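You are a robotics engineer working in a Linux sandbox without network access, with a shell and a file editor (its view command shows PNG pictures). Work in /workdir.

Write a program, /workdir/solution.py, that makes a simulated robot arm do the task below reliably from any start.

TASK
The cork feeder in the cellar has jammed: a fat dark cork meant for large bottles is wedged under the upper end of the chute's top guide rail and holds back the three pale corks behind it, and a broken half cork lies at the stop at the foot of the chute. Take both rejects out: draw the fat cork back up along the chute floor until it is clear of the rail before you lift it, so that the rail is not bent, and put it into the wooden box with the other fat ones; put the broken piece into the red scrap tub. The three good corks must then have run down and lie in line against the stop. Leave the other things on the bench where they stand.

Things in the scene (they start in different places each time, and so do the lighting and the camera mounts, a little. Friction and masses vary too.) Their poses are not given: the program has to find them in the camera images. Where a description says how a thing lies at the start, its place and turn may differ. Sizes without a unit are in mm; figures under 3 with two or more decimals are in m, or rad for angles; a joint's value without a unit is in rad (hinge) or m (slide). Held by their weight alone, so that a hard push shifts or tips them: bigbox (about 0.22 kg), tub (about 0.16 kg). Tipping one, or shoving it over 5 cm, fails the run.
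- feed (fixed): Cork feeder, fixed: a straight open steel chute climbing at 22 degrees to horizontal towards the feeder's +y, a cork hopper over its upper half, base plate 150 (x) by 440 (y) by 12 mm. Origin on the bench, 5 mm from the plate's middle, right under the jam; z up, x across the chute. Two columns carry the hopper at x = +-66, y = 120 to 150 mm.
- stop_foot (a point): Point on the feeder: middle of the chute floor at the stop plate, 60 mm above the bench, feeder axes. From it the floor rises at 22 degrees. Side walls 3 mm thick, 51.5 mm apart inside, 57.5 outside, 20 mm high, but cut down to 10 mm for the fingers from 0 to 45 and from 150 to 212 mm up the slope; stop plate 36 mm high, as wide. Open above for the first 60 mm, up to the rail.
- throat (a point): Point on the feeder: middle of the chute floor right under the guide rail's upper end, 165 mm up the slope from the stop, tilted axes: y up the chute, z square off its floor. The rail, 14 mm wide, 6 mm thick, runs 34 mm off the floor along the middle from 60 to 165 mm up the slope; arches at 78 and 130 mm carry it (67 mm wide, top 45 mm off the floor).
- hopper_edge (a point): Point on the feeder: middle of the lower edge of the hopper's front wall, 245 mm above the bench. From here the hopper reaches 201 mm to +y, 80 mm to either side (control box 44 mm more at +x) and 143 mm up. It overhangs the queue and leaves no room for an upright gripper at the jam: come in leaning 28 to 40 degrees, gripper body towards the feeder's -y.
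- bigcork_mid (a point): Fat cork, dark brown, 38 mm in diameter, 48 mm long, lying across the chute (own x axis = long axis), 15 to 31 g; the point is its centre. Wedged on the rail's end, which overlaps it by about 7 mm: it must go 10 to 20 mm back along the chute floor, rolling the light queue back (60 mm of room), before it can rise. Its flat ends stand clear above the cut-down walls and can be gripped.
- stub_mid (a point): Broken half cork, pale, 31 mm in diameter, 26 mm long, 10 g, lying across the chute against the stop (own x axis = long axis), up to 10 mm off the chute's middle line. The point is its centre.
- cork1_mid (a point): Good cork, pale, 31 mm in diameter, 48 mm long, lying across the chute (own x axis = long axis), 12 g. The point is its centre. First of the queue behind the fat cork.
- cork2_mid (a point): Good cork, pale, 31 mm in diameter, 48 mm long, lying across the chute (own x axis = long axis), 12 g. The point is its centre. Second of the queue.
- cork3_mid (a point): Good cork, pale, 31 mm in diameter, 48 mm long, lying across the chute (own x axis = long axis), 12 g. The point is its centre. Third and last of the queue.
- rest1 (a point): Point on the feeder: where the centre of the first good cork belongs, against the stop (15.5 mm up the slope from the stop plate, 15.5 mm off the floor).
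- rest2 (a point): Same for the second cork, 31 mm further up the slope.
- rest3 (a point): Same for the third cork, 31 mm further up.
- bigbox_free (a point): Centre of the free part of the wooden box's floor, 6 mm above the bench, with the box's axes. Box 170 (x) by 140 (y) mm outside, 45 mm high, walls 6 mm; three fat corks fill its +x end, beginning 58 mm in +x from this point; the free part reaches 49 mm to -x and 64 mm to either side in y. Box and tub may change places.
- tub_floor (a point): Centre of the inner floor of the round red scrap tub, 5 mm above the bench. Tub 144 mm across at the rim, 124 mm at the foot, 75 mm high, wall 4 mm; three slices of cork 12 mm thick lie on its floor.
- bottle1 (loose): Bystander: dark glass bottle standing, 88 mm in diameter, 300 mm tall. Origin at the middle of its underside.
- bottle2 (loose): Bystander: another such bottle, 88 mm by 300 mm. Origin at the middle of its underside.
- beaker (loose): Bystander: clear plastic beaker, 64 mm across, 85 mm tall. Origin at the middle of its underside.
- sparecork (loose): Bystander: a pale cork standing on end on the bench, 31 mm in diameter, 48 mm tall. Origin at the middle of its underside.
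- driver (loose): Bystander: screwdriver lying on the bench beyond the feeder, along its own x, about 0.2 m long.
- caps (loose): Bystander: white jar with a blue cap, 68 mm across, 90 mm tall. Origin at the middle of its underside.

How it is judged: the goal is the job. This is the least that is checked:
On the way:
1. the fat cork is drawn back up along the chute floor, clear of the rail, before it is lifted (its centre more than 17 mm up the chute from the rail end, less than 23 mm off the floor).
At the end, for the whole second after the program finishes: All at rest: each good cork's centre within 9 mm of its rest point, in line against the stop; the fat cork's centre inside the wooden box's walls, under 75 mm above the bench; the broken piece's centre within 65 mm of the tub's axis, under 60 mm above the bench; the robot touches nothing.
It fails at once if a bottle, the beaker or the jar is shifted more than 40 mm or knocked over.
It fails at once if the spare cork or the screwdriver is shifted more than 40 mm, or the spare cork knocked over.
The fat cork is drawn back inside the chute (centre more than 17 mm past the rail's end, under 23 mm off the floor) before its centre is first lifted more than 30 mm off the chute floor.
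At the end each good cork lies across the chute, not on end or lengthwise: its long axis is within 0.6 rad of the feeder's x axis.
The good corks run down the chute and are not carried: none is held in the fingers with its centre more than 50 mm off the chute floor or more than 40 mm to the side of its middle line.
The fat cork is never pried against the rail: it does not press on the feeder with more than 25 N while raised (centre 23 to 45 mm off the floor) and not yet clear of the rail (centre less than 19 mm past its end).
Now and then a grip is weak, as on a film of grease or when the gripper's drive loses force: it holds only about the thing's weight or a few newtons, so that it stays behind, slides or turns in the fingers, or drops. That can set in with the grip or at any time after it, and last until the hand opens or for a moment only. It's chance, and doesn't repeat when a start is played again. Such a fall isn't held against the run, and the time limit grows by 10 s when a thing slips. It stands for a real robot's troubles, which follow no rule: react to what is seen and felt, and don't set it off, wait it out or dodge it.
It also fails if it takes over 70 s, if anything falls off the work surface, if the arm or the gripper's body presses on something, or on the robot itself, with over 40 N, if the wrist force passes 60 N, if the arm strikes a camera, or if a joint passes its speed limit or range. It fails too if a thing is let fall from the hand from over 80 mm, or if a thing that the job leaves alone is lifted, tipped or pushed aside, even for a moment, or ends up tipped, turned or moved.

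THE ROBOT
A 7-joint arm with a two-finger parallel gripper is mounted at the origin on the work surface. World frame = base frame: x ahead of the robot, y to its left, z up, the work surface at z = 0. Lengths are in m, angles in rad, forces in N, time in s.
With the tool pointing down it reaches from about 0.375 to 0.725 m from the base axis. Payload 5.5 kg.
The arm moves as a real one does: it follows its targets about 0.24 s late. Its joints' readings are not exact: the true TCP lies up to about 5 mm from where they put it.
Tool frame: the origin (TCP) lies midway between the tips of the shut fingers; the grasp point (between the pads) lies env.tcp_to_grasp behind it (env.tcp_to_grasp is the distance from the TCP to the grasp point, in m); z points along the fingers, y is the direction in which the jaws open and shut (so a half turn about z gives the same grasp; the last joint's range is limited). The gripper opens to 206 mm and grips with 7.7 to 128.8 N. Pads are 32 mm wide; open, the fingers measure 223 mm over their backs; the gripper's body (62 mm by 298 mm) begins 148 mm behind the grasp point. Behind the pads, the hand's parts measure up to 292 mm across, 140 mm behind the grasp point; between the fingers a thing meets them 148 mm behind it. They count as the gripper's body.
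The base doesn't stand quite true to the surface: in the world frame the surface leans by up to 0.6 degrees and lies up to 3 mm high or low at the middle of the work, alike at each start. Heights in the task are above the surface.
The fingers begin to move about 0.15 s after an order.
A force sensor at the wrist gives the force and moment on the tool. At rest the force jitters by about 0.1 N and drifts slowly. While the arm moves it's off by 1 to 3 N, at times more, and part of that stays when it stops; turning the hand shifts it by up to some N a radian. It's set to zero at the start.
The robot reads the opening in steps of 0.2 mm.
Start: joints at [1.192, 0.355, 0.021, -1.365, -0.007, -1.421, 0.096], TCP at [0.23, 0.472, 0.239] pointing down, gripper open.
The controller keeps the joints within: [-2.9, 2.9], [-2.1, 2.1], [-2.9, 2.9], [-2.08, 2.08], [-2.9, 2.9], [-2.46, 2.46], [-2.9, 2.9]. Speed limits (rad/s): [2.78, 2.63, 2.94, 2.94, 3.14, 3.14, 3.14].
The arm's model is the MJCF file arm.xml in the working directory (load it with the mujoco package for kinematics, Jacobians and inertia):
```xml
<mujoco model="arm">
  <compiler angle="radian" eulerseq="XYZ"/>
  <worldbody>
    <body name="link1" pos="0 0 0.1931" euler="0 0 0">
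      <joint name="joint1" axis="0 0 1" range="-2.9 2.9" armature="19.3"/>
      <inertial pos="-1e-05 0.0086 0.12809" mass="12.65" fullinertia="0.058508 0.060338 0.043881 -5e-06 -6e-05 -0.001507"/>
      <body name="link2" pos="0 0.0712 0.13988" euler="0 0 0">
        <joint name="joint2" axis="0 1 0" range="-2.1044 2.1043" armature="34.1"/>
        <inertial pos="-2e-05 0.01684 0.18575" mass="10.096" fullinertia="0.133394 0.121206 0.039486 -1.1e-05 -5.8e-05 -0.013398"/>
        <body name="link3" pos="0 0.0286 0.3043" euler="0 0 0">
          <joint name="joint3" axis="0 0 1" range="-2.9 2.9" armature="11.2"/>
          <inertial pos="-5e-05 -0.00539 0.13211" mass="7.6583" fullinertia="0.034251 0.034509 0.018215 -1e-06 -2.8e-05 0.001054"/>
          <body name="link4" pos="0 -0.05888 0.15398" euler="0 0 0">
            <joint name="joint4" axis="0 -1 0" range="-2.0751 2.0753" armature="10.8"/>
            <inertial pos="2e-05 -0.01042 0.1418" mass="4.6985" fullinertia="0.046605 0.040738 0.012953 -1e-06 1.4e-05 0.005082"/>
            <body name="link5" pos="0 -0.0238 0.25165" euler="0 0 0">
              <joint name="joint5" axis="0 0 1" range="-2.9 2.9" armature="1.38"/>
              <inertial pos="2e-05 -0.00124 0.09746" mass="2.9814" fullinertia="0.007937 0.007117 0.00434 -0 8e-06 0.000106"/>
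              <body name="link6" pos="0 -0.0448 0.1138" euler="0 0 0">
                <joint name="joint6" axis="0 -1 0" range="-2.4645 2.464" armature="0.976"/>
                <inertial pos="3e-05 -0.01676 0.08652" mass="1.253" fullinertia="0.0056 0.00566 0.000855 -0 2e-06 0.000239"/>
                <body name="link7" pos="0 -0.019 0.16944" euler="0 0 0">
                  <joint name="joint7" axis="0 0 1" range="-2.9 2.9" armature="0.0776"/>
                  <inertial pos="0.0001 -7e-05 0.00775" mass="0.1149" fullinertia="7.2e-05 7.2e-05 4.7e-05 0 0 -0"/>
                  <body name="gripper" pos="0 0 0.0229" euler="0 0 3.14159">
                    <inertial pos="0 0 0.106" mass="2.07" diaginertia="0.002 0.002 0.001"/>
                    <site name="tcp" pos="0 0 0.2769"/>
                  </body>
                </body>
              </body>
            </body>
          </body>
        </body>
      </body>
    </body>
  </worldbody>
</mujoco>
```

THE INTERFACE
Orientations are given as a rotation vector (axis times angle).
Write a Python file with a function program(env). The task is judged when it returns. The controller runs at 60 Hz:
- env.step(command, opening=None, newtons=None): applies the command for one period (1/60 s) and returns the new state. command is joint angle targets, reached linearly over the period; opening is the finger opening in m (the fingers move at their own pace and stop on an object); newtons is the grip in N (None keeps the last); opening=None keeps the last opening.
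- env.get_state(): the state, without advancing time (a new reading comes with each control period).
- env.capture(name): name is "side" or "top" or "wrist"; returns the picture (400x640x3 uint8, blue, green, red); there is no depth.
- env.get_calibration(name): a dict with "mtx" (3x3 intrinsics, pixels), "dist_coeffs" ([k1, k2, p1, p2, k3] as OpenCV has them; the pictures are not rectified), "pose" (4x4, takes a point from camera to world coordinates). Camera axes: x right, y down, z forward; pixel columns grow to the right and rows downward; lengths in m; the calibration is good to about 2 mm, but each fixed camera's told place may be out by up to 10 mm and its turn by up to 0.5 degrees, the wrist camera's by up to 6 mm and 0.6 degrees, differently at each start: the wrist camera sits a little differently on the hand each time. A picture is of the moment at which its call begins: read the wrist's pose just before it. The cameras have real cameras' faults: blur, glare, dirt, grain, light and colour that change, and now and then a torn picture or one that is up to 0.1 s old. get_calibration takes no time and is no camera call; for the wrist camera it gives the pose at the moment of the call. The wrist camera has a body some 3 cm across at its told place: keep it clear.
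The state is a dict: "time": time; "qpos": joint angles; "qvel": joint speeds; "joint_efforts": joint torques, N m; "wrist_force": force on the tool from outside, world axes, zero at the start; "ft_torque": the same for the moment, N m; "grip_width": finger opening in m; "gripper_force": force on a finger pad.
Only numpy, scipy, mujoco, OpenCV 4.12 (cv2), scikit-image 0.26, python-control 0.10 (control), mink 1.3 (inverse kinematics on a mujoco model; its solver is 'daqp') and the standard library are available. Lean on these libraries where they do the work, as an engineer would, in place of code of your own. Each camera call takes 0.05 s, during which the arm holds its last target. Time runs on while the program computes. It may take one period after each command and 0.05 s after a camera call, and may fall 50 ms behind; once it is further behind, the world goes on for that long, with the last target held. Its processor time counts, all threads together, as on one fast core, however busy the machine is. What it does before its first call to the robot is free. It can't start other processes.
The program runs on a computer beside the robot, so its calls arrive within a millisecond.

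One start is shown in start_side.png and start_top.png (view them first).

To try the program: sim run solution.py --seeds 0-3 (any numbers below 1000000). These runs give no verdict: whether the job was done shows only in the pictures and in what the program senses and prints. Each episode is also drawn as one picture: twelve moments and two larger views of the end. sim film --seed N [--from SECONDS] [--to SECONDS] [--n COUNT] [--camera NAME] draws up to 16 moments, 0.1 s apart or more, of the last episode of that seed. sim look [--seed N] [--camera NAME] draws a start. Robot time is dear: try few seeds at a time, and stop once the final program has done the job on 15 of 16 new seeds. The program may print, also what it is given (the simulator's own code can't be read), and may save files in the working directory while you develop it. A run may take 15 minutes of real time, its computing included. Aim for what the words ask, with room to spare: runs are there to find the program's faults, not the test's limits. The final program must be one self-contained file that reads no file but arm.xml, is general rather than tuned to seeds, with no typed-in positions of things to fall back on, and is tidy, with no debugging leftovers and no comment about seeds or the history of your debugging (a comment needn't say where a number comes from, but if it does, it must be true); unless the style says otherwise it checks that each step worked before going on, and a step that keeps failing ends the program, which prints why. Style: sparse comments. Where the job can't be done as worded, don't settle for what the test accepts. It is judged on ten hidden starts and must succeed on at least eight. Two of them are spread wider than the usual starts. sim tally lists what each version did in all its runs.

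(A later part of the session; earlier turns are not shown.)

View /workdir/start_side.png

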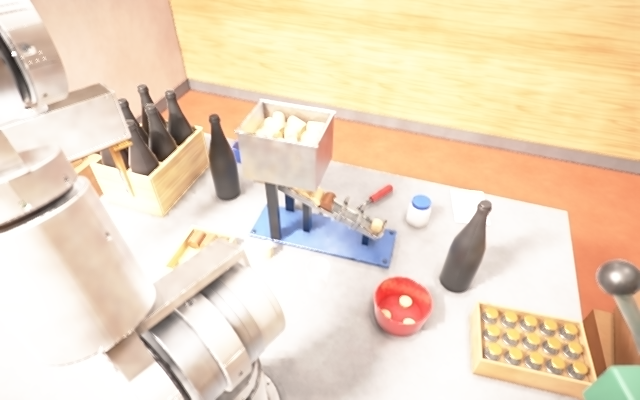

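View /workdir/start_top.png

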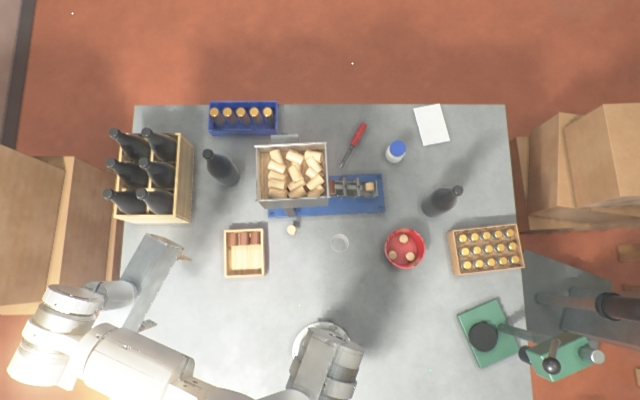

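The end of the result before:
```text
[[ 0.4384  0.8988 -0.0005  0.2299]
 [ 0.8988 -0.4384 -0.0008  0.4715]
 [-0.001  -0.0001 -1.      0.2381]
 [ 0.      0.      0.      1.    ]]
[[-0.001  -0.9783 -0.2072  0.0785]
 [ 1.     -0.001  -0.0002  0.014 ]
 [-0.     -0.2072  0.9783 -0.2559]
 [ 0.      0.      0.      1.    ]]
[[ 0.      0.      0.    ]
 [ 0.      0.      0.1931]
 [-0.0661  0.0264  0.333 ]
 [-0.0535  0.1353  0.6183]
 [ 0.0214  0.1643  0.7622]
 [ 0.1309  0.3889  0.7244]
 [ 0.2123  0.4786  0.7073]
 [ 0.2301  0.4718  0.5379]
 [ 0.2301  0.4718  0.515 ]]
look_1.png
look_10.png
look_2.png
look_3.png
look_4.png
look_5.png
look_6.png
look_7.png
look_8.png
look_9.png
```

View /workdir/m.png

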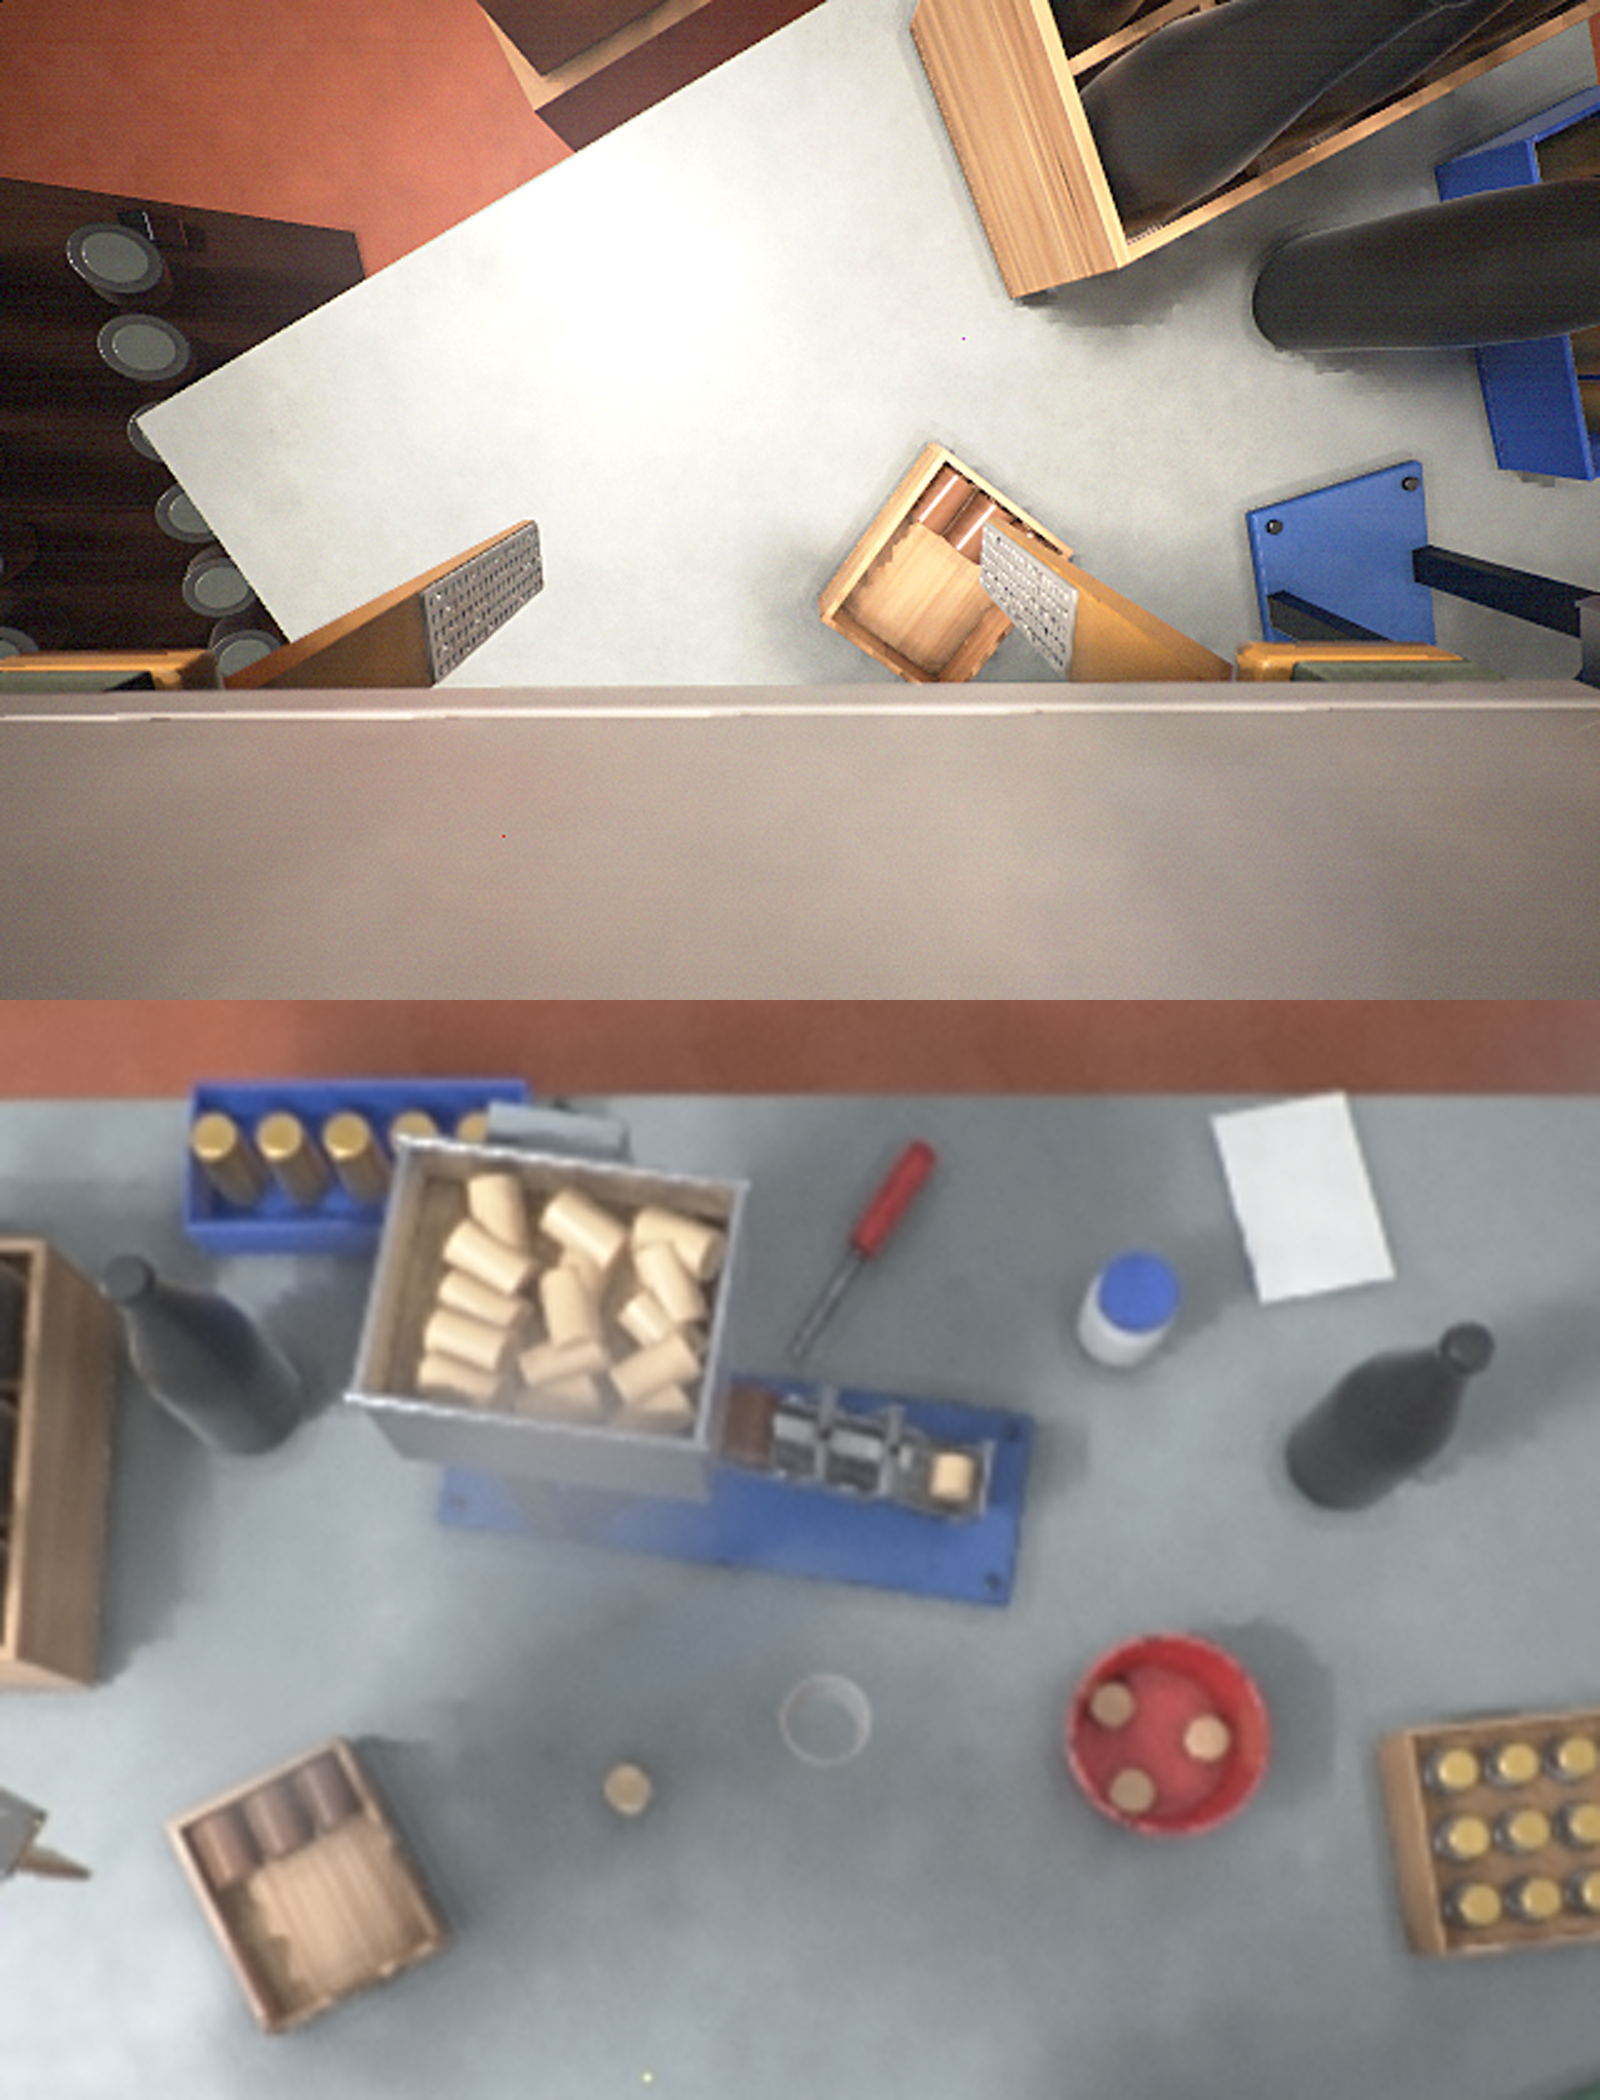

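```bash
cd /workdir; for s in $(seq 8 31); do sim look --seed $s --camera top >/dev/null; done; mkdir -p src
cat > src/a_base.py <<'E'
"""Clear the jammed cork feeder: broken cork into the tub, fat cork into the box."""
import cv2
import mujoco
import numpy as np
from scipy.interpolate import CubicSpline
from scipy.ndimage import gaussian_filter1d, map_coordinates
from scipy.optimize import least_squares
from scipy.spatial.transform import Rotation

cv2.setNumThreads(1)

DT = 1 / 60
SLOPE = np.radians(22)


class Failure(Exception):
    pass


# ---------------------------------------------------------------- geometry

def pose(p=(0, 0, 0), rotvec=(0, 0, 0)):
    T = np.eye(4)
    T[:3, :3] = cv2.Rodrigues(np.array(rotvec, float))[0]
    T[:3, 3] = p
    return T


def flat(x, y, yaw=0.0):
    return pose((x, y, 0), (0, 0, yaw))


def apply(T, pts):
    return np.asarray(pts, float) @ T[:3, :3].T + T[:3, 3]


def inv(T):
    return np.linalg.inv(T)


def yaw_of(T):
    return np.arctan2(T[1, 0], T[0, 0])


def lattice(*axes):
    return np.stack(np.meshgrid(*axes, indexing="ij"), -1).reshape(-1, len(axes))


class View:
    """A picture with its calibration."""

    def __init__(self, image, calib):
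        self.image = np.float32(image)
        self.K = np.array(calib["mtx"])
        self.dist = np.array(calib["dist_coeffs"])
        self.T = np.array(calib["pose"])

    def project(self, pts):
        c = apply(inv(self.T), pts)
        depth = np.maximum(c[..., 2], 0.01)
        x, y = c[..., 0] / depth, c[..., 1] / depth
        k1, k2, p1, p2, k3 = self.dist
        r2 = np.minimum(x * x + y * y, 1.5)
        gain = 1 + r2 * (k1 + r2 * (k2 + r2 * k3))
        u = x * gain + 2 * p1 * x * y + p2 * (r2 + 2 * x * x)
        v = y * gain + p1 * (r2 + 2 * y * y) + 2 * p2 * x * y
        return np.stack([self.K[0, 0] * u + self.K[0, 2], self.K[1, 1] * v + self.K[1, 2]], -1)

    def sample(self, pts):
        """Colours at a two-dimensional array of points."""
        uv = np.float32(self.project(pts))
        return cv2.remap(self.image, uv, None, cv2.INTER_LINEAR, borderMode=cv2.BORDER_REPLICATE)


E
cat > src/b_survey.py <<'E'
# ---------------------------------------------------------------- survey from the top camera

CELL = 0.004
GRID_X, GRID_Y = np.meshgrid(np.arange(0, 1.0, CELL), np.arange(-0.8, 0.8, CELL), indexing="ij")
IN_REACH = (np.hypot(GRID_X, GRID_Y) > 0.25) & (np.hypot(GRID_X, GRID_Y) < 0.85)


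def ramp(value, low, high):
    return np.float32(np.clip((value - low) / (high - low), 0, 1))


def plan_view(view, z):
    """Log colour (blue, green, red) of the plane at height z, relative to the bench's colour."""
    log = np.log(view.sample(np.dstack([GRID_X, GRID_Y, np.full_like(GRID_X, z)])) + 8)
    bench = np.median(log[np.hypot(GRID_X, GRID_Y) < 0.6][::7], axis=0)
    return np.moveaxis(log - bench, -1, 0)


def best_match(evidence, shape, half, yaws, allowed):
    """Planar pose at which evidence is highest inside a shape and lowest around it."""
    ticks = np.arange(-round(half / CELL), round(half / CELL) + 1) * CELL
    u, v = np.meshgrid(ticks, ticks, indexing="ij")
    best = (-1.0, None)
    for yaw in yaws:
        c, s = np.cos(yaw), np.sin(yaw)
        inside, around = shape(c * u + s * v, c * v - s * u)
        kernel = np.float32(inside / inside.sum() - around / around.sum())
        score = np.where(allowed, cv2.filter2D(evidence, -1, kernel), -1)
        i = score.argmax()
        if score.flat[i] > best[0]:
            best = (score.flat[i], flat(GRID_X.flat[i], GRID_Y.flat[i], yaw))
    return best


def plate_shape(x, y):
    plate = (abs(x) < 0.075) & (y > -0.215) & (y < 0.225)
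    bare = (y < -0.175) | ((y < 0) & (x < -0.025)) | (x < -0.05)
    return plate & bare, (abs(x) < 0.095) & (y > -0.245) & (y < 0.245) & ~plate & ((y < 0) | (x < -0.05))


def box_shape(x, y):
    gap = np.maximum(abs(x) - 0.085, abs(y) - 0.07)
    return gap < 0, (gap > 0.002) & (gap < 0.022)


def tub_shape(x, y):
    gap = np.hypot(x, y) - 0.072
    return (gap < 0) & (gap > -0.03), (gap > 0.002) & (gap < 0.022)


def find_feeder(view):
    b, _, r = plan_view(view, 0.012)
    return best_match(ramp(b - r, 0.12, 0.4), plate_shape, 0.27, np.radians(np.arange(-60, 61, 2)), IN_REACH)


def find_tub(view):
    _, g, r = plan_view(view, 0.07)
    return best_match(ramp(r - g, 0.3, 0.6), tub_shape, 0.1, [0], IN_REACH)


def find_box(view, tub):
    b, g, r = plan_view(view, 0.035)
    allowed = IN_REACH & (np.hypot(GRID_X - tub[0, 3], GRID_Y - tub[1, 3]) > 0.12)
    score, box = best_match(ramp(r - b, 0.08, 0.22), box_shape, 0.15, np.radians(np.arange(-90, 90, 3)), allowed)
    x, y, _ = np.moveaxis(apply(inv(box), np.dstack([GRID_X, GRID_Y, 0 * GRID_X])), -1, 0)
    plus, minus = (g[(abs(x - end) < 0.02) & (abs(y) < 0.05)].mean() for end in (0.052, -0.052))
    return score, box if plus < minus else box @ flat(0, 0, np.pi)


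def find_bottles(view):
    """Places on the bench where the outline of a standing bottle is dark throughout."""
    dark = 0
    slices = ((0.02, 0.036), (0.07, 0.04), (0.12, 0.04), (0.17, 0.036), (0.23, 0.016), (0.28, 0.012))
    for z, radius in slices:
        disc = np.float32(cv2.getStructuringElement(cv2.MORPH_ELLIPSE, (2 * round(radius / CELL) + 1,) * 2))
        dark = dark + cv2.filter2D(ramp(-plan_view(view, z).max(0), 0.1, 0.6), -1, disc / disc.sum())
    dark /= len(slices)
    places = []
    while dark.max() > 0.62:
        i = dark.argmax()
        places.append((GRID_X.flat[i], GRID_Y.flat[i]))
        dark[np.hypot(GRID_X - places[-1][0], GRID_Y - places[-1][1]) < 0.085] = 0
    return places


E
cat > t1.py <<'E'
exec(open('src/a_base.py').read()+open('src/b_survey.py').read())
import pickle,glob,time
c=pickle.load(open(glob.glob('d/p0*')[0],'rb'))['top'][0]
out=[]
def poly(im,v,T,pts,col): cv2.polylines(im,[np.int32(v.project(apply(T,pts))*16)],True,col,1,cv2.LINE_AA,4)
for k,i in enumerate(list(range(1,9))+list(range(11,35))+[0]):
    im=cv2.imread(f'pics/look_{i}.png' if i else 'start_top.png');v=View(im,c);t=time.time()
    a,F=find_feeder(v);b,U=find_tub(v);d,B=find_box(v,U);bs=find_bottles(v)
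    print(k,np.round([a,b,d],2),F[:2,3].round(2),round(np.degrees(yaw_of(F))),U[:2,3].round(2),B[:2,3].round(2),round(np.degrees(yaw_of(B))),len(bs),round(time.time()-t,2))
    poly(im,v,F,[(-.075,-.215,.012),(.075,-.215,.012),(.075,.225,.012),(-.075,.225,.012)],(0,255,255))
    poly(im,v,B,[(-.085,-.07,.045),(.085,-.07,.045),(.1,0,.045),(.085,.07,.045),(-.085,.07,.045)],(0,255,0))
    poly(im,v,U,[(.072*np.cos(t),.072*np.sin(t),.075) for t in np.arange(0,6.28,.3)],(255,255,0))
    for p in bs: poly(im,v,flat(*p),[(0,0,0),(0,0,.3)],(255,0,255))
    out.append(im[80:350,90:570])
for j in (0,1): cv2.imwrite(f'm{j}.png',np.vstack([np.hstack(out[k:k+4]) for k in range(16*j+j,16*j+16,4)]))
E
python t1.py
```

View /workdir/m0.png

View /workdir/m1.png

```text
0 [0.72 0.8  0.91] [0.64 0.  ] -10 [ 0.43 -0.3 ] [0.33 0.32] 27 16 0.63
1 [0.83 0.74 0.93] [ 0.53 -0.03] 8 [0.34 0.34] [ 0.36 -0.35] -12 15 0.62
2 [0.85 0.67 0.85] [0.65 0.04] -20 [0.35 0.39] [ 0.45 -0.23] 9 30 0.61
3 [0.61 0.76 0.83] [ 0.49 -0.13] -4 [ 0.32 -0.38] [0.41 0.33] 15 29 0.61
4 [0.85 0.77 0.93] [0.63 0.01] -24 [0.41 0.36] [ 0.35 -0.34] 21 37 0.64
5 [0.87 0.79 0.97] [0.65 0.06] -12 [ 0.49 -0.33] [0.44 0.22] 24 15 0.67
6 [0.84 0.81 0.89] [0.61 0.02] -10 [ 0.38 -0.34] [0.46 0.36] 21 53 0.68
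7 [0.84 0.84 0.87] [ 0.58 -0.05] -16 [ 0.42 -0.38] [0.39 0.22] 21 20 0.64
8 [0.84 0.84 0.91] [0.59 0.12] 0 [0.38 0.3 ] [ 0.42 -0.25] -9 39 0.65
9 [0.84 0.47 0.88] [0.63 0.  ] 2 [0.39 0.29] [ 0.44 -0.28] 3 14 0.64
10 [0.86 0.73 0.91] [ 0.71 -0.07] -18 [ 0.41 -0.32] [0.44 0.29] 3 31 0.65
11 [0.44 0.14 0.64] [ 0.56 -0.03] -20 [ 0.38 -0.35] [0.36 0.28] 18 14 0.64
12 [0.81 0.8  0.89] [0.62 0.08] -16 [0.44 0.35] [ 0.43 -0.32] 21 27 0.66
13 [0.65 0.76 0.97] [0.51 0.13] -12 [ 0.38 -0.27] [0.32 0.32] 6 24 0.66
14 [0.7  0.64 0.94] [0.56 0.06] 4 [ 0.46 -0.27] [0.4  0.38] 21 17 0.65
15 [0.63 0.75 0.92] [ 0.54 -0.05] -20 [ 0.32 -0.33] [0.41 0.27] 3 20 0.66
16 [0.85 0.71 0.9 ] [0.58 0.03] -10 [ 0.51 -0.33] [0.3  0.29] -3 18 0.67
17 [0.84 0.81 0.94] [0.65 0.02] -10 [ 0.41 -0.23] [0.42 0.28] -18 25 0.69
18 [0.81 0.68 0.94] [0.61 0.06] -20 [ 0.48 -0.24] [0.43 0.25] 3 27 0.68
19 [0.77 0.49 0.9 ] [ 0.62 -0.04] -18 [ 0.37 -0.3 ] [0.46 0.22] 24 24 0.67
20 [0.76 0.76 0.97] [ 0.5 -0. ] -4 [0.35 0.31] [ 0.43 -0.31] -12 30 0.7
21 [0.81 0.78 0.91] [ 0.63 -0.08] -18 [0.35 0.24] [ 0.35 -0.25] 6 40 0.72
22 [0.79 0.6  0.86] [ 0.6  -0.02] -2 [ 0.45 -0.34] [0.4  0.31] 3 12 0.67
23 [0.67 0.61 0.87] [0.53 0.06] -18 [ 0.42 -0.37] [0.4 0.3] -15 20 0.64
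24 [0.74 0.8  0.9 ] [ 0.49 -0.07] -6 [ 0.42 -0.39] [0.38 0.3 ] -27 24 0.63
25 [0.76 0.68 0.92] [0.66 0.02] -18 [0.49 0.16] [ 0.38 -0.34] 24 15 0.66
26 [0.82 0.77 0.96] [0.58 0.05] -2 [ 0.3  -0.35] [0.35 0.33] -15 28 0.64
27 [0.83 0.8  0.87] [ 0.57 -0.05] -12 [0.31 0.3 ] [ 0.38 -0.32] 21 12 0.62
28 [0.7  0.75 0.92] [ 0.62 -0.08] -20 [0.32 0.37] [ 0.38 -0.34] -12 11 0.62
29 [0.82 0.81 0.79] [ 0.62 -0.11] -12 [0.36 0.31] [ 0.45 -0.4 ] 6 35 0.66
30 [0.84 0.78 0.85] [0.59 0.  ] -2 [ 0.4  -0.32] [0.3  0.34] 24 22 0.66
31 [0.83 0.71 0.86] [0.57 0.02] -2 [ 0.37 -0.24] [0.4  0.33] -15 15 0.65
32 [0.81 0.71 0.71] [ 0.6  -0.03] 2 [ 0.39 -0.3 ] [0.38 0.27] 3 31 0.64
```

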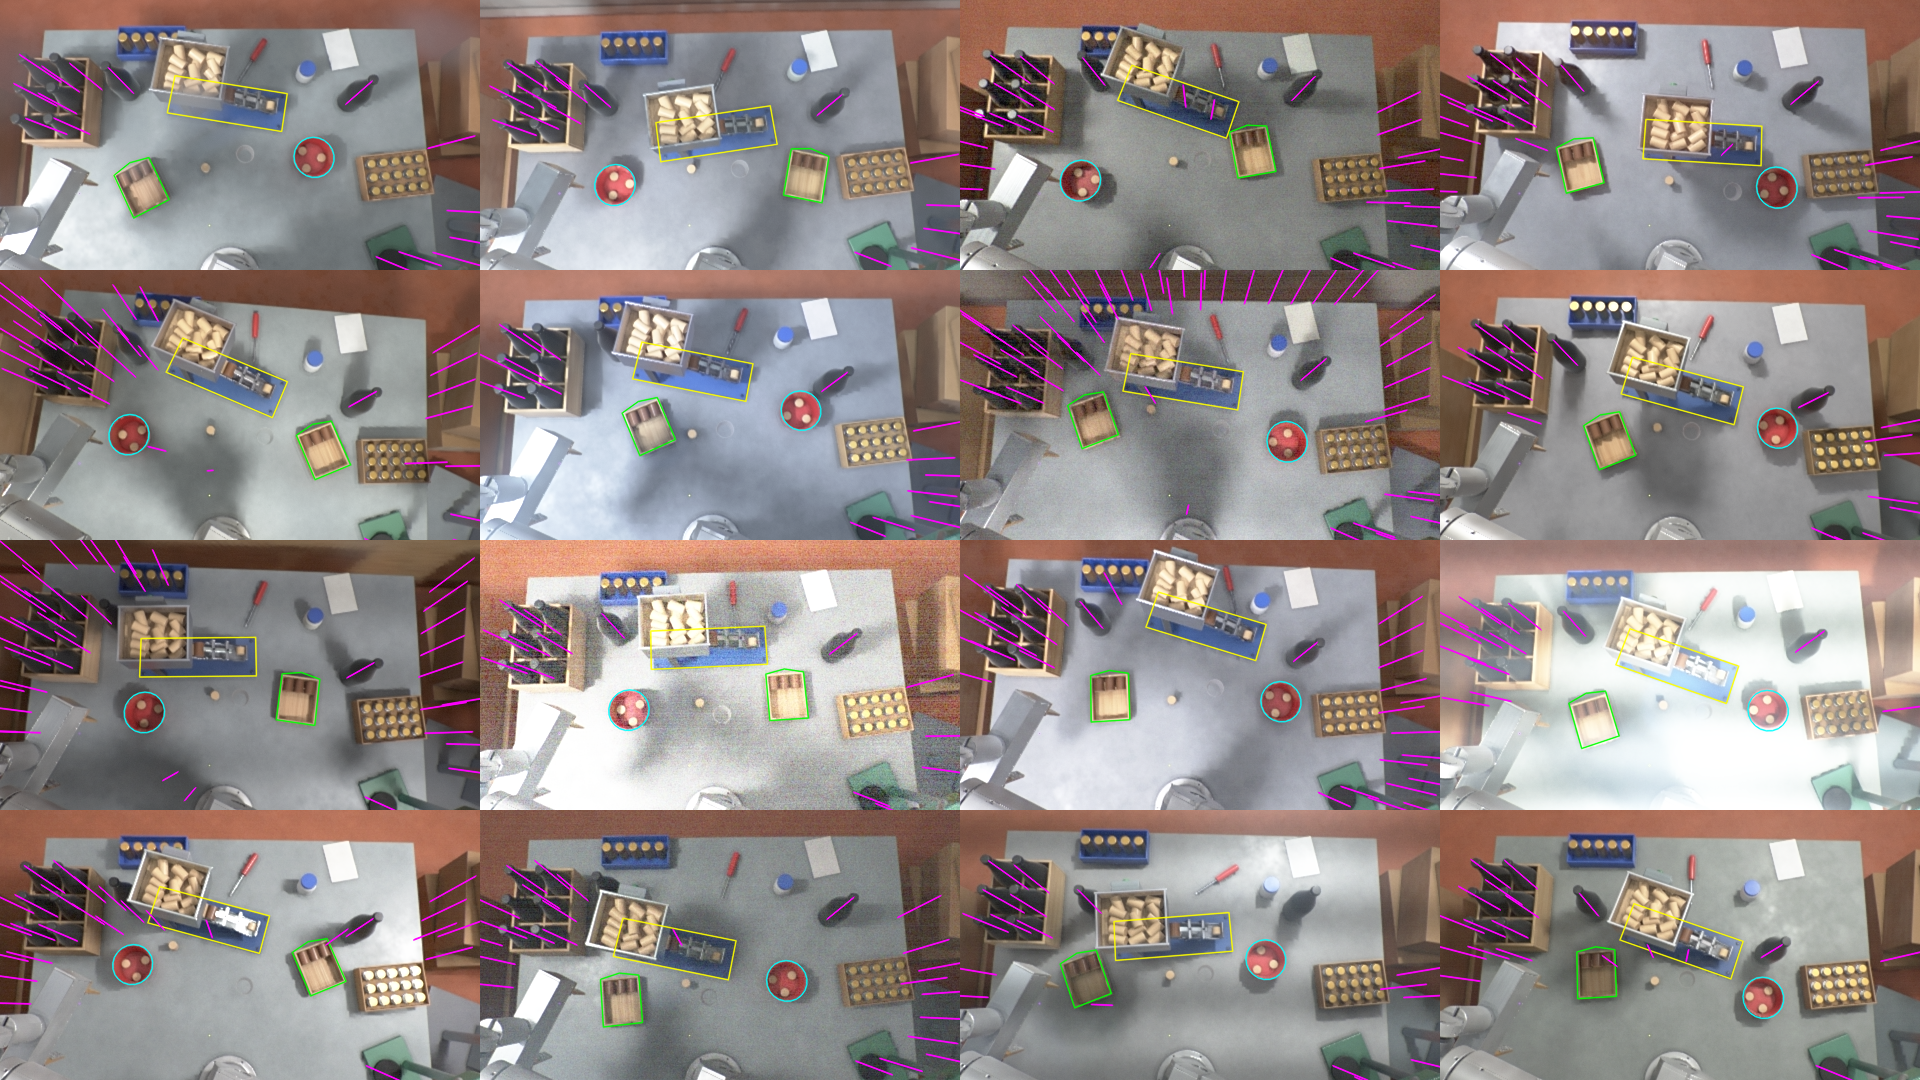

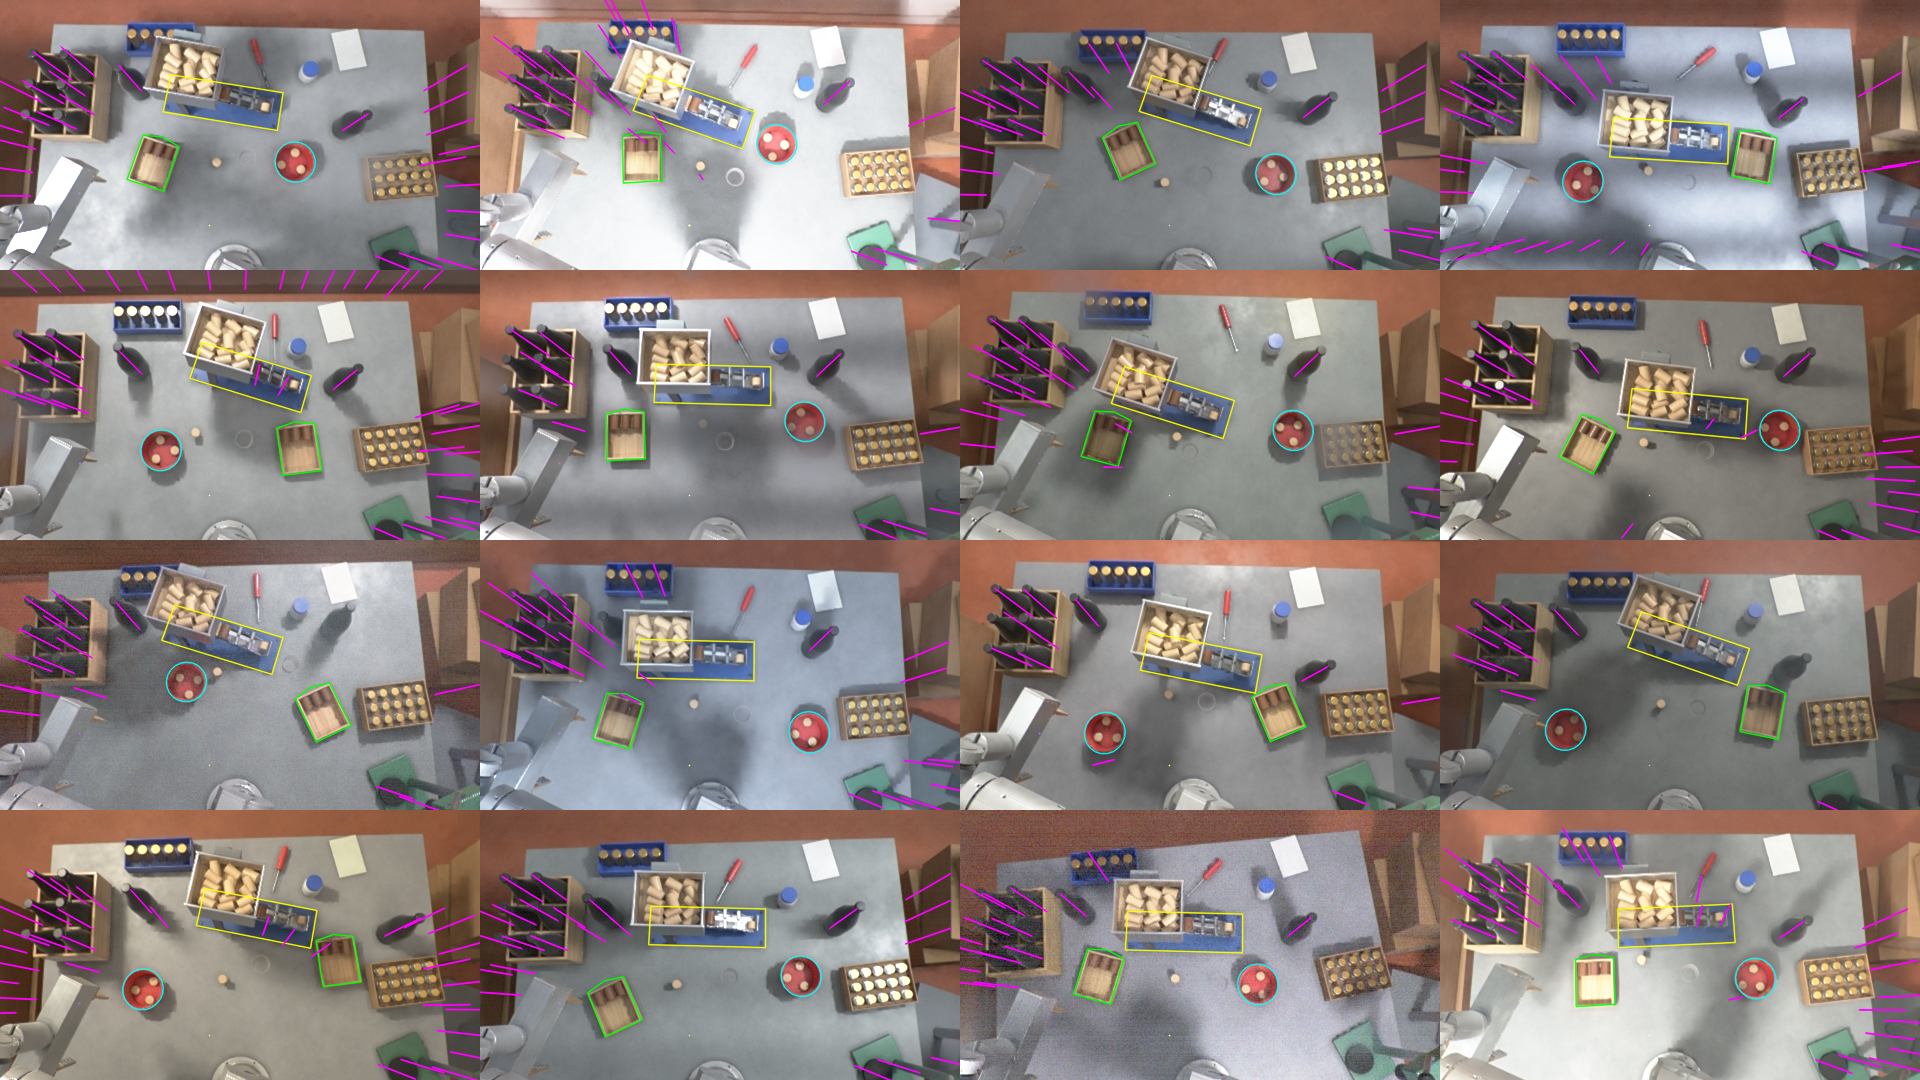

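```bash
cd /workdir; python - <<'E'
s=open('src/b_survey.py').read()
s=s[:s.index('def find_bottles')]+'''def bottle_score(view, places):
    """How much darker the inside of a standing bottle's outline is than its outside."""
    side = np.cross(places - view.T[:3, 3], (0, 0, 1))
    side /= np.linalg.norm(side, axis=-1, keepdims=True)
    votes = []
    for z, radius in BOTTLE:
        for sign in (-1, 1):
            inner, outer = (np.log(view.sample(places + (0, 0, z) + sign * (radius + d) * side).max(-1) + 8)
                            for d in (-0.009, 0.009))
            votes.append(np.clip((outer - inner) / 0.3, -1, 1))
    return np.mean(votes, axis=0)


def find_bottles(view):
    """The most bottle-like place to the left and to the right of the robot, and any other plain one."""
    places = np.dstack([GRID_X, GRID_Y, 0 * GRID_X])[::2, ::2]
    score = bottle_score(view, places)
    found = []
    for part in (places[..., 1] < 0, places[..., 1] >= 0):
        rest, least = np.where(part, score, -1), 0.45
        while rest.max() > least:
            found.append(places.reshape(-1, 3)[rest.argmax()])
            rest[np.linalg.norm(places - found[-1], axis=-1) < 0.085] = -1
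            least = 0.65
    return found


'''
s=s.replace('''    _, g, r = plan_view(view, 0.07)
    return best_match(ramp(r - g, 0.3, 0.6),''','''    b, g, r = plan_view(view, 0.07)
    return best_match(ramp(r - g - abs(g - b), 0.08, 0.3),''')
s=s.replace('CELL = 0.004\n','BOTTLE = ((0.02, 0.044), (0.06, 0.044), (0.1, 0.044), (0.14, 0.044), (0.18, 0.036), (0.22, 0.022),\n          (0.255, 0.016), (0.29, 0.016))\nCELL = 0.004\n')
open('src/b_survey.py','w').write(s)
E
sed -i 's/flat(\*p)/pose(p)/' t1.py; python t1.py | cut -c1-22,60-
cat > src/c_arm.py <<'E'
# ---------------------------------------------------------------- arm

def between(A, B, u):
    turn = Rotation.from_matrix(B[:3, :3] @ A[:3, :3].T).as_rotvec()
    T = pose(rotvec=u * turn) @ A
    T[:3, 3] = A[:3, 3] + u * (B[:3, 3] - A[:3, 3])
    return T


def line(A, B, step=0.02):
    turn = Rotation.from_matrix(B[:3, :3] @ A[:3, :3].T).magnitude()
    n = int(max(np.linalg.norm(B[:3, 3] - A[:3, 3]), 0.2 * turn) / step) + 2
    return [between(A, B, u) for u in np.linspace(0, 1, n)]


class Arm:
    def __init__(self, env):
        self.env = env
        model = mujoco.MjModel.from_xml_path("arm.xml")
        self.config = mink.Configuration(model)
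        self.reach = mink.FrameTask("tcp", "site", position_cost=1.0, orientation_cost=0.3)
        self.posture = mink.PostureTask(model, cost=[0, 0, 0.003, 0, 0, 0, 0])
        self.posture.set_target(np.zeros(7))
        self.limits = [mink.ConfigurationLimit(model, min_distance_from_limits=0.03)]
        self.state = env.get_state()
        self.q = np.array(self.state["qpos"])
        self.target = self.fk(self.q)

    def fk(self, q):
        self.config.update(q)
        return self.config.get_transform_frame_to_world("tcp", "site").as_matrix()

    def ik(self, T, q, rounds=8):
        """Joint angles for a tool pose near the one at q, or None if it is out of reach."""
        self.config.update(q)
        self.reach.set_target(mink.SE3.from_matrix(T))
        for _ in range(rounds):
            dq = mink.solve_ik(self.config, [self.reach, self.posture], 1.0, "daqp", 1e-5, limits=self.limits)
            self.config.integrate_inplace(dq, min(1.0, 0.4 / (abs(dq).max() + 1e-9)))
            if abs(dq).max() < 2e-3:
                break
        return self.config.q if np.linalg.norm(self.reach.compute_error(self.config)) < 0.002 else None

    @property
    def tcp(self):
        return self.fk(self.state["qpos"])

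    @property
    def width(self):
        return self.state["grip_width"]

    def step(self, opening=None, newtons=None):
        self.state = self.env.step(self.q, opening, newtons)

    def wait(self, seconds):
        """Hold still; returns the mean wrist force of the last few periods."""
        forces = []
        for _ in range(max(1, round(seconds / DT))):
            self.step()
            forces.append(self.state["wrist_force"])
        return np.mean(forces[-5:], axis=0)

    def settle(self):
        self.wait(0.25)
        for _ in range(40):
            if abs(self.state["qvel"]).max() < 0.006:
                break
            self.step()

    def fingers(self, opening, newtons=None):
        self.step(opening, newtons)
        self.wait(0.25)
        for _ in range(30):
            before = self.width
            self.wait(0.1)
            if abs(self.width - before) < 0.0003:
                break

    def follow(self, path, speed, stop=None):
        """Run smoothly through tool poses; returns False if stop() broke the move off."""
        knots = [self.q]
        for T in path[1:]:
            knots.append(self.ik(T, knots[-1]))
            if knots[-1] is None:
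                raise Failure(f"the arm cannot reach {T[:3, 3].round(3)}")
        lengths = np.linalg.norm(np.diff([T[:3, 3] for T in path], axis=0), axis=1)
        spans = np.maximum(lengths / speed, (abs(np.diff(knots, axis=0)) / JOINT_SPEED).max(1)) + 1e-4
        clock = np.r_[0, np.cumsum(spans)]
        spline = CubicSpline(clock / clock[-1], knots, bc_type="natural")
        n = int((1.57 * clock[-1] + 0.25) / DT)
        done = True
        for q in spline(0.5 - 0.5 * np.cos(np.pi * np.arange(1, n + 1) / n)):
            self.q = q
            self.step()
            if stop and stop():
                done = False
                break
        self.target = self.fk(self.q)
        return done

    def move(self, T, speed, stop=None):
        return self.follow(line(self.target, T), speed, stop)

    def look(self, camera, frames=3):
        """Median of a few pictures, which drops grain and torn frames."""
        calib = self.env.get_calibration(camera)
        images = np.array([self.env.capture(camera) for _ in range(frames)])
        return View(np.sort(images, axis=0)[frames // 2], calib)


E
sed -i 's/^import mujoco/import mink\nimport mujoco/; s/^SLOPE = /JOINT_SPEED = np.array([1.2, 1.0, 1.2, 1.2, 1.6, 1.6, 2.0])\nSLOPE = /' src/a_base.py
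cat > p1.txt <<'E'
import pickle,time
def program(env):
    arm=Arm(env); D={}
    def snap(k,cam='wrist'):
        v=arm.look(cam); D[k]=(np.uint8(v.image),dict(mtx=v.K,dist_coeffs=v.dist,pose=v.T),arm.tcp,arm.width)
        print(k,round(arm.state['time'],2),arm.q.round(2),((arm.tcp-arm.target)[:3,3]*1e3).round(2),arm.state['wrist_force'].round(1),arm.width);return v
    v=snap('top','top');snap('side','side');snap('start')
    _,F=find_feeder(v);_,U=find_tub(v);_,B=find_box(v,U);D['F']=F;D['U']=U;D['B']=B
    DOWN=np.array([[0,1,0,0],[1,0,0,0],[0,0,-1,0],[0,0,0,1.]])
    C=F@pose((0,-.155,.06),(SLOPE,0,0))
    arm.move(pose((0,0,.1))@arm.target,.4)
    arm.move(pose((.42,-.08,.34))@DOWN,.5)
    arm.move(C@pose((0,.06,.16))@DOWN,.4);arm.settle();snap('far')
    arm.move(C@pose((0,.022,.085))@DOWN,.3);arm.settle();snap('stubw')
    arm.fingers(.13);snap('stubm')
    arm.fingers(.066);snap('stub')
    arm.fingers(0);snap('stub0')
    arm.fingers(.066)
    arm.move(C@pose((0,.173,.015),(np.radians(10),0,0))@pose((0,0,.075))@DOWN,.3);arm.settle();snap('fat');snap('fats','side')
    arm.fingers(.13);snap('fatm')
    pickle.dump(D,open('d/p1_%d_%d.pkl'%(F[0,3]*1e3,F[1,3]*1e3),'wb'))
E
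cat src/a_base.py src/b_survey.py src/c_arm.py p1.txt > probe1.py; sim run probe1.py --seeds 0-0
```

View /workdir/m1.png

```text
0 [0.72 0.86 0.91] [0.] 27 3 0.62
1 [0.83 0.9  0.93] [ 0] -12 3 0.62
2 [0.85 0.86 0.85] [0.] 9 6 0.6
3 [0.61 0.86 0.83] [ 03] 15 9 0.6
4 [0.85 0.9  0.93] [0.] 21 7 0.6
5 [0.87 0.88 0.97] [0.] 24 3 0.59
6 [0.84 0.89 0.89] [0.] 21 7 0.6
7 [0.84 0.84 0.87] [ 022] 21 8 0.59
8 [0.84 0.87 0.91] [0.-9 5 0.59
9 [0.84 0.76 0.88] [0.3 3 0.6
10 [0.86 0.89 0.91] [ .29] 3 4 0.59
11 [0.44 0.64 0.64] [ .28] 18 3 0.59
12 [0.81 0.86 0.89] [02] 21 7 0.59
13 [0.65 0.91 0.97] [02] 6 3 0.61
14 [0.7  0.89 0.94] [0 21 7 0.59
15 [0.63 0.9  0.92] [ .27] 3 5 0.61
16 [0.85 0.9  0.9 ] [09] -3 6 0.62
17 [0.84 0.88 0.94] [08] -18 4 0.6
18 [0.81 0.87 0.94] [05] 3 5 0.59
19 [0.77 0.88 0.9 ] [ .22] 24 4 0.58
20 [0.76 0.88 0.97] [ ] -12 8 0.59
21 [0.81 0.87 0.91] [ .25] 6 7 0.59
22 [0.79 0.84 0.86] [ 31] 3 10 0.58
23 [0.67 0.87 0.87] [0 -15 5 0.58
24 [0.74 0.83 0.9 ] [ 3 ] -27 4 0.57
25 [0.76 0.86 0.92] [04] 24 6 0.57
26 [0.82 0.9  0.96] [0] -15 3 0.59
27 [0.83 0.87 0.87] [ .32] 21 7 0.6
28 [0.7  0.88 0.92] [ .34] -12 5 0.59
29 [0.82 0.85 0.79] [ .4 ] 6 8 0.59
30 [0.84 0.86 0.85] [0] 24 7 0.59
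31 [0.83 0.87 0.86] [0] -15 7 0.6
32 [0.81 0.86 0.71] [ 7] 3 3 0.58
seed 0: ran (14.74 s, 0.61 s of it while the program computed)
  peaks (forces smoothed over 0.04 s; joint_speed as a share of its limit): {'wrist_N': 2.17, 'joint_speed': 0.42}
  printed:
    top 0.0 [ 1.19  0.36  0.02 -1.37 -0.01 -1.42  0.1 ] [0. 0. 0.] [0. 0. 0.] 0.20559
    side 0.0 [ 1.19  0.36  0.02 -1.37 -0.01 -1.42  0.1 ] [0. 0. 0.] [0. 0. 0.] 0.20559
    start 0.0 [ 1.19  0.36  0.02 -1.37 -0.01 -1.42  0.1 ] [0. 0. 0.] [0. 0. 0.] 0.20559
    far 5.84 [-0.45  0.72  0.   -0.82  0.37 -1.7  -1.81] [-0.17  0.23  0.17] [-0.2 -0.1  0.2] 0.20559
    stubw 7.31 [-0.45  0.76 -0.   -0.98  0.37 -1.52 -1.89] [0.59 0.47 0.96] [-0.3  0.2  0.4] 0.20559
    stubm 8.22 [-0.45  0.76 -0.   -0.98  0.37 -1.52 -1.89] [0.19 0.49 0.01] [-0.2  0.   0.5] 0.130053
    stub 9.04 [-0.45  0.76 -0.   -0.98  0.37 -1.52 -1.89] [-0.11 -0.29 -0.07] [-0.2  0.1  0.5] 0.066066
    stub0 9.86 [-0.45  0.76 -0.   -0.98  0.37 -1.52 -1.89] [-0.08 -0.26 -0.06] [-0.4  0.1  0.4] 0.000462
    fat 12.22 [-0.39  0.71  0.   -1.    0.54 -1.57 -1.82] [-0.15 -1.05 -0.5 ] [-0.5 -0.   0.6] 0.066066
    fats 12.22 [-0.39  0.71  0.   -1.    0.54 -1.57 -1.82] [-0.15 -1.05 -0.5 ] [-0.5 -0.   0.6] 0.066066
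    fatm 13.29 [-0.39  0.71  0.   -1.    0.54 -1.57 -1.82] [-0.01 -0.07 -0.01] [-0.4  0.   0.5] 0.130053
seed 0 drawn, picture: /workdir/pics/film_2_0.png
1 run
```

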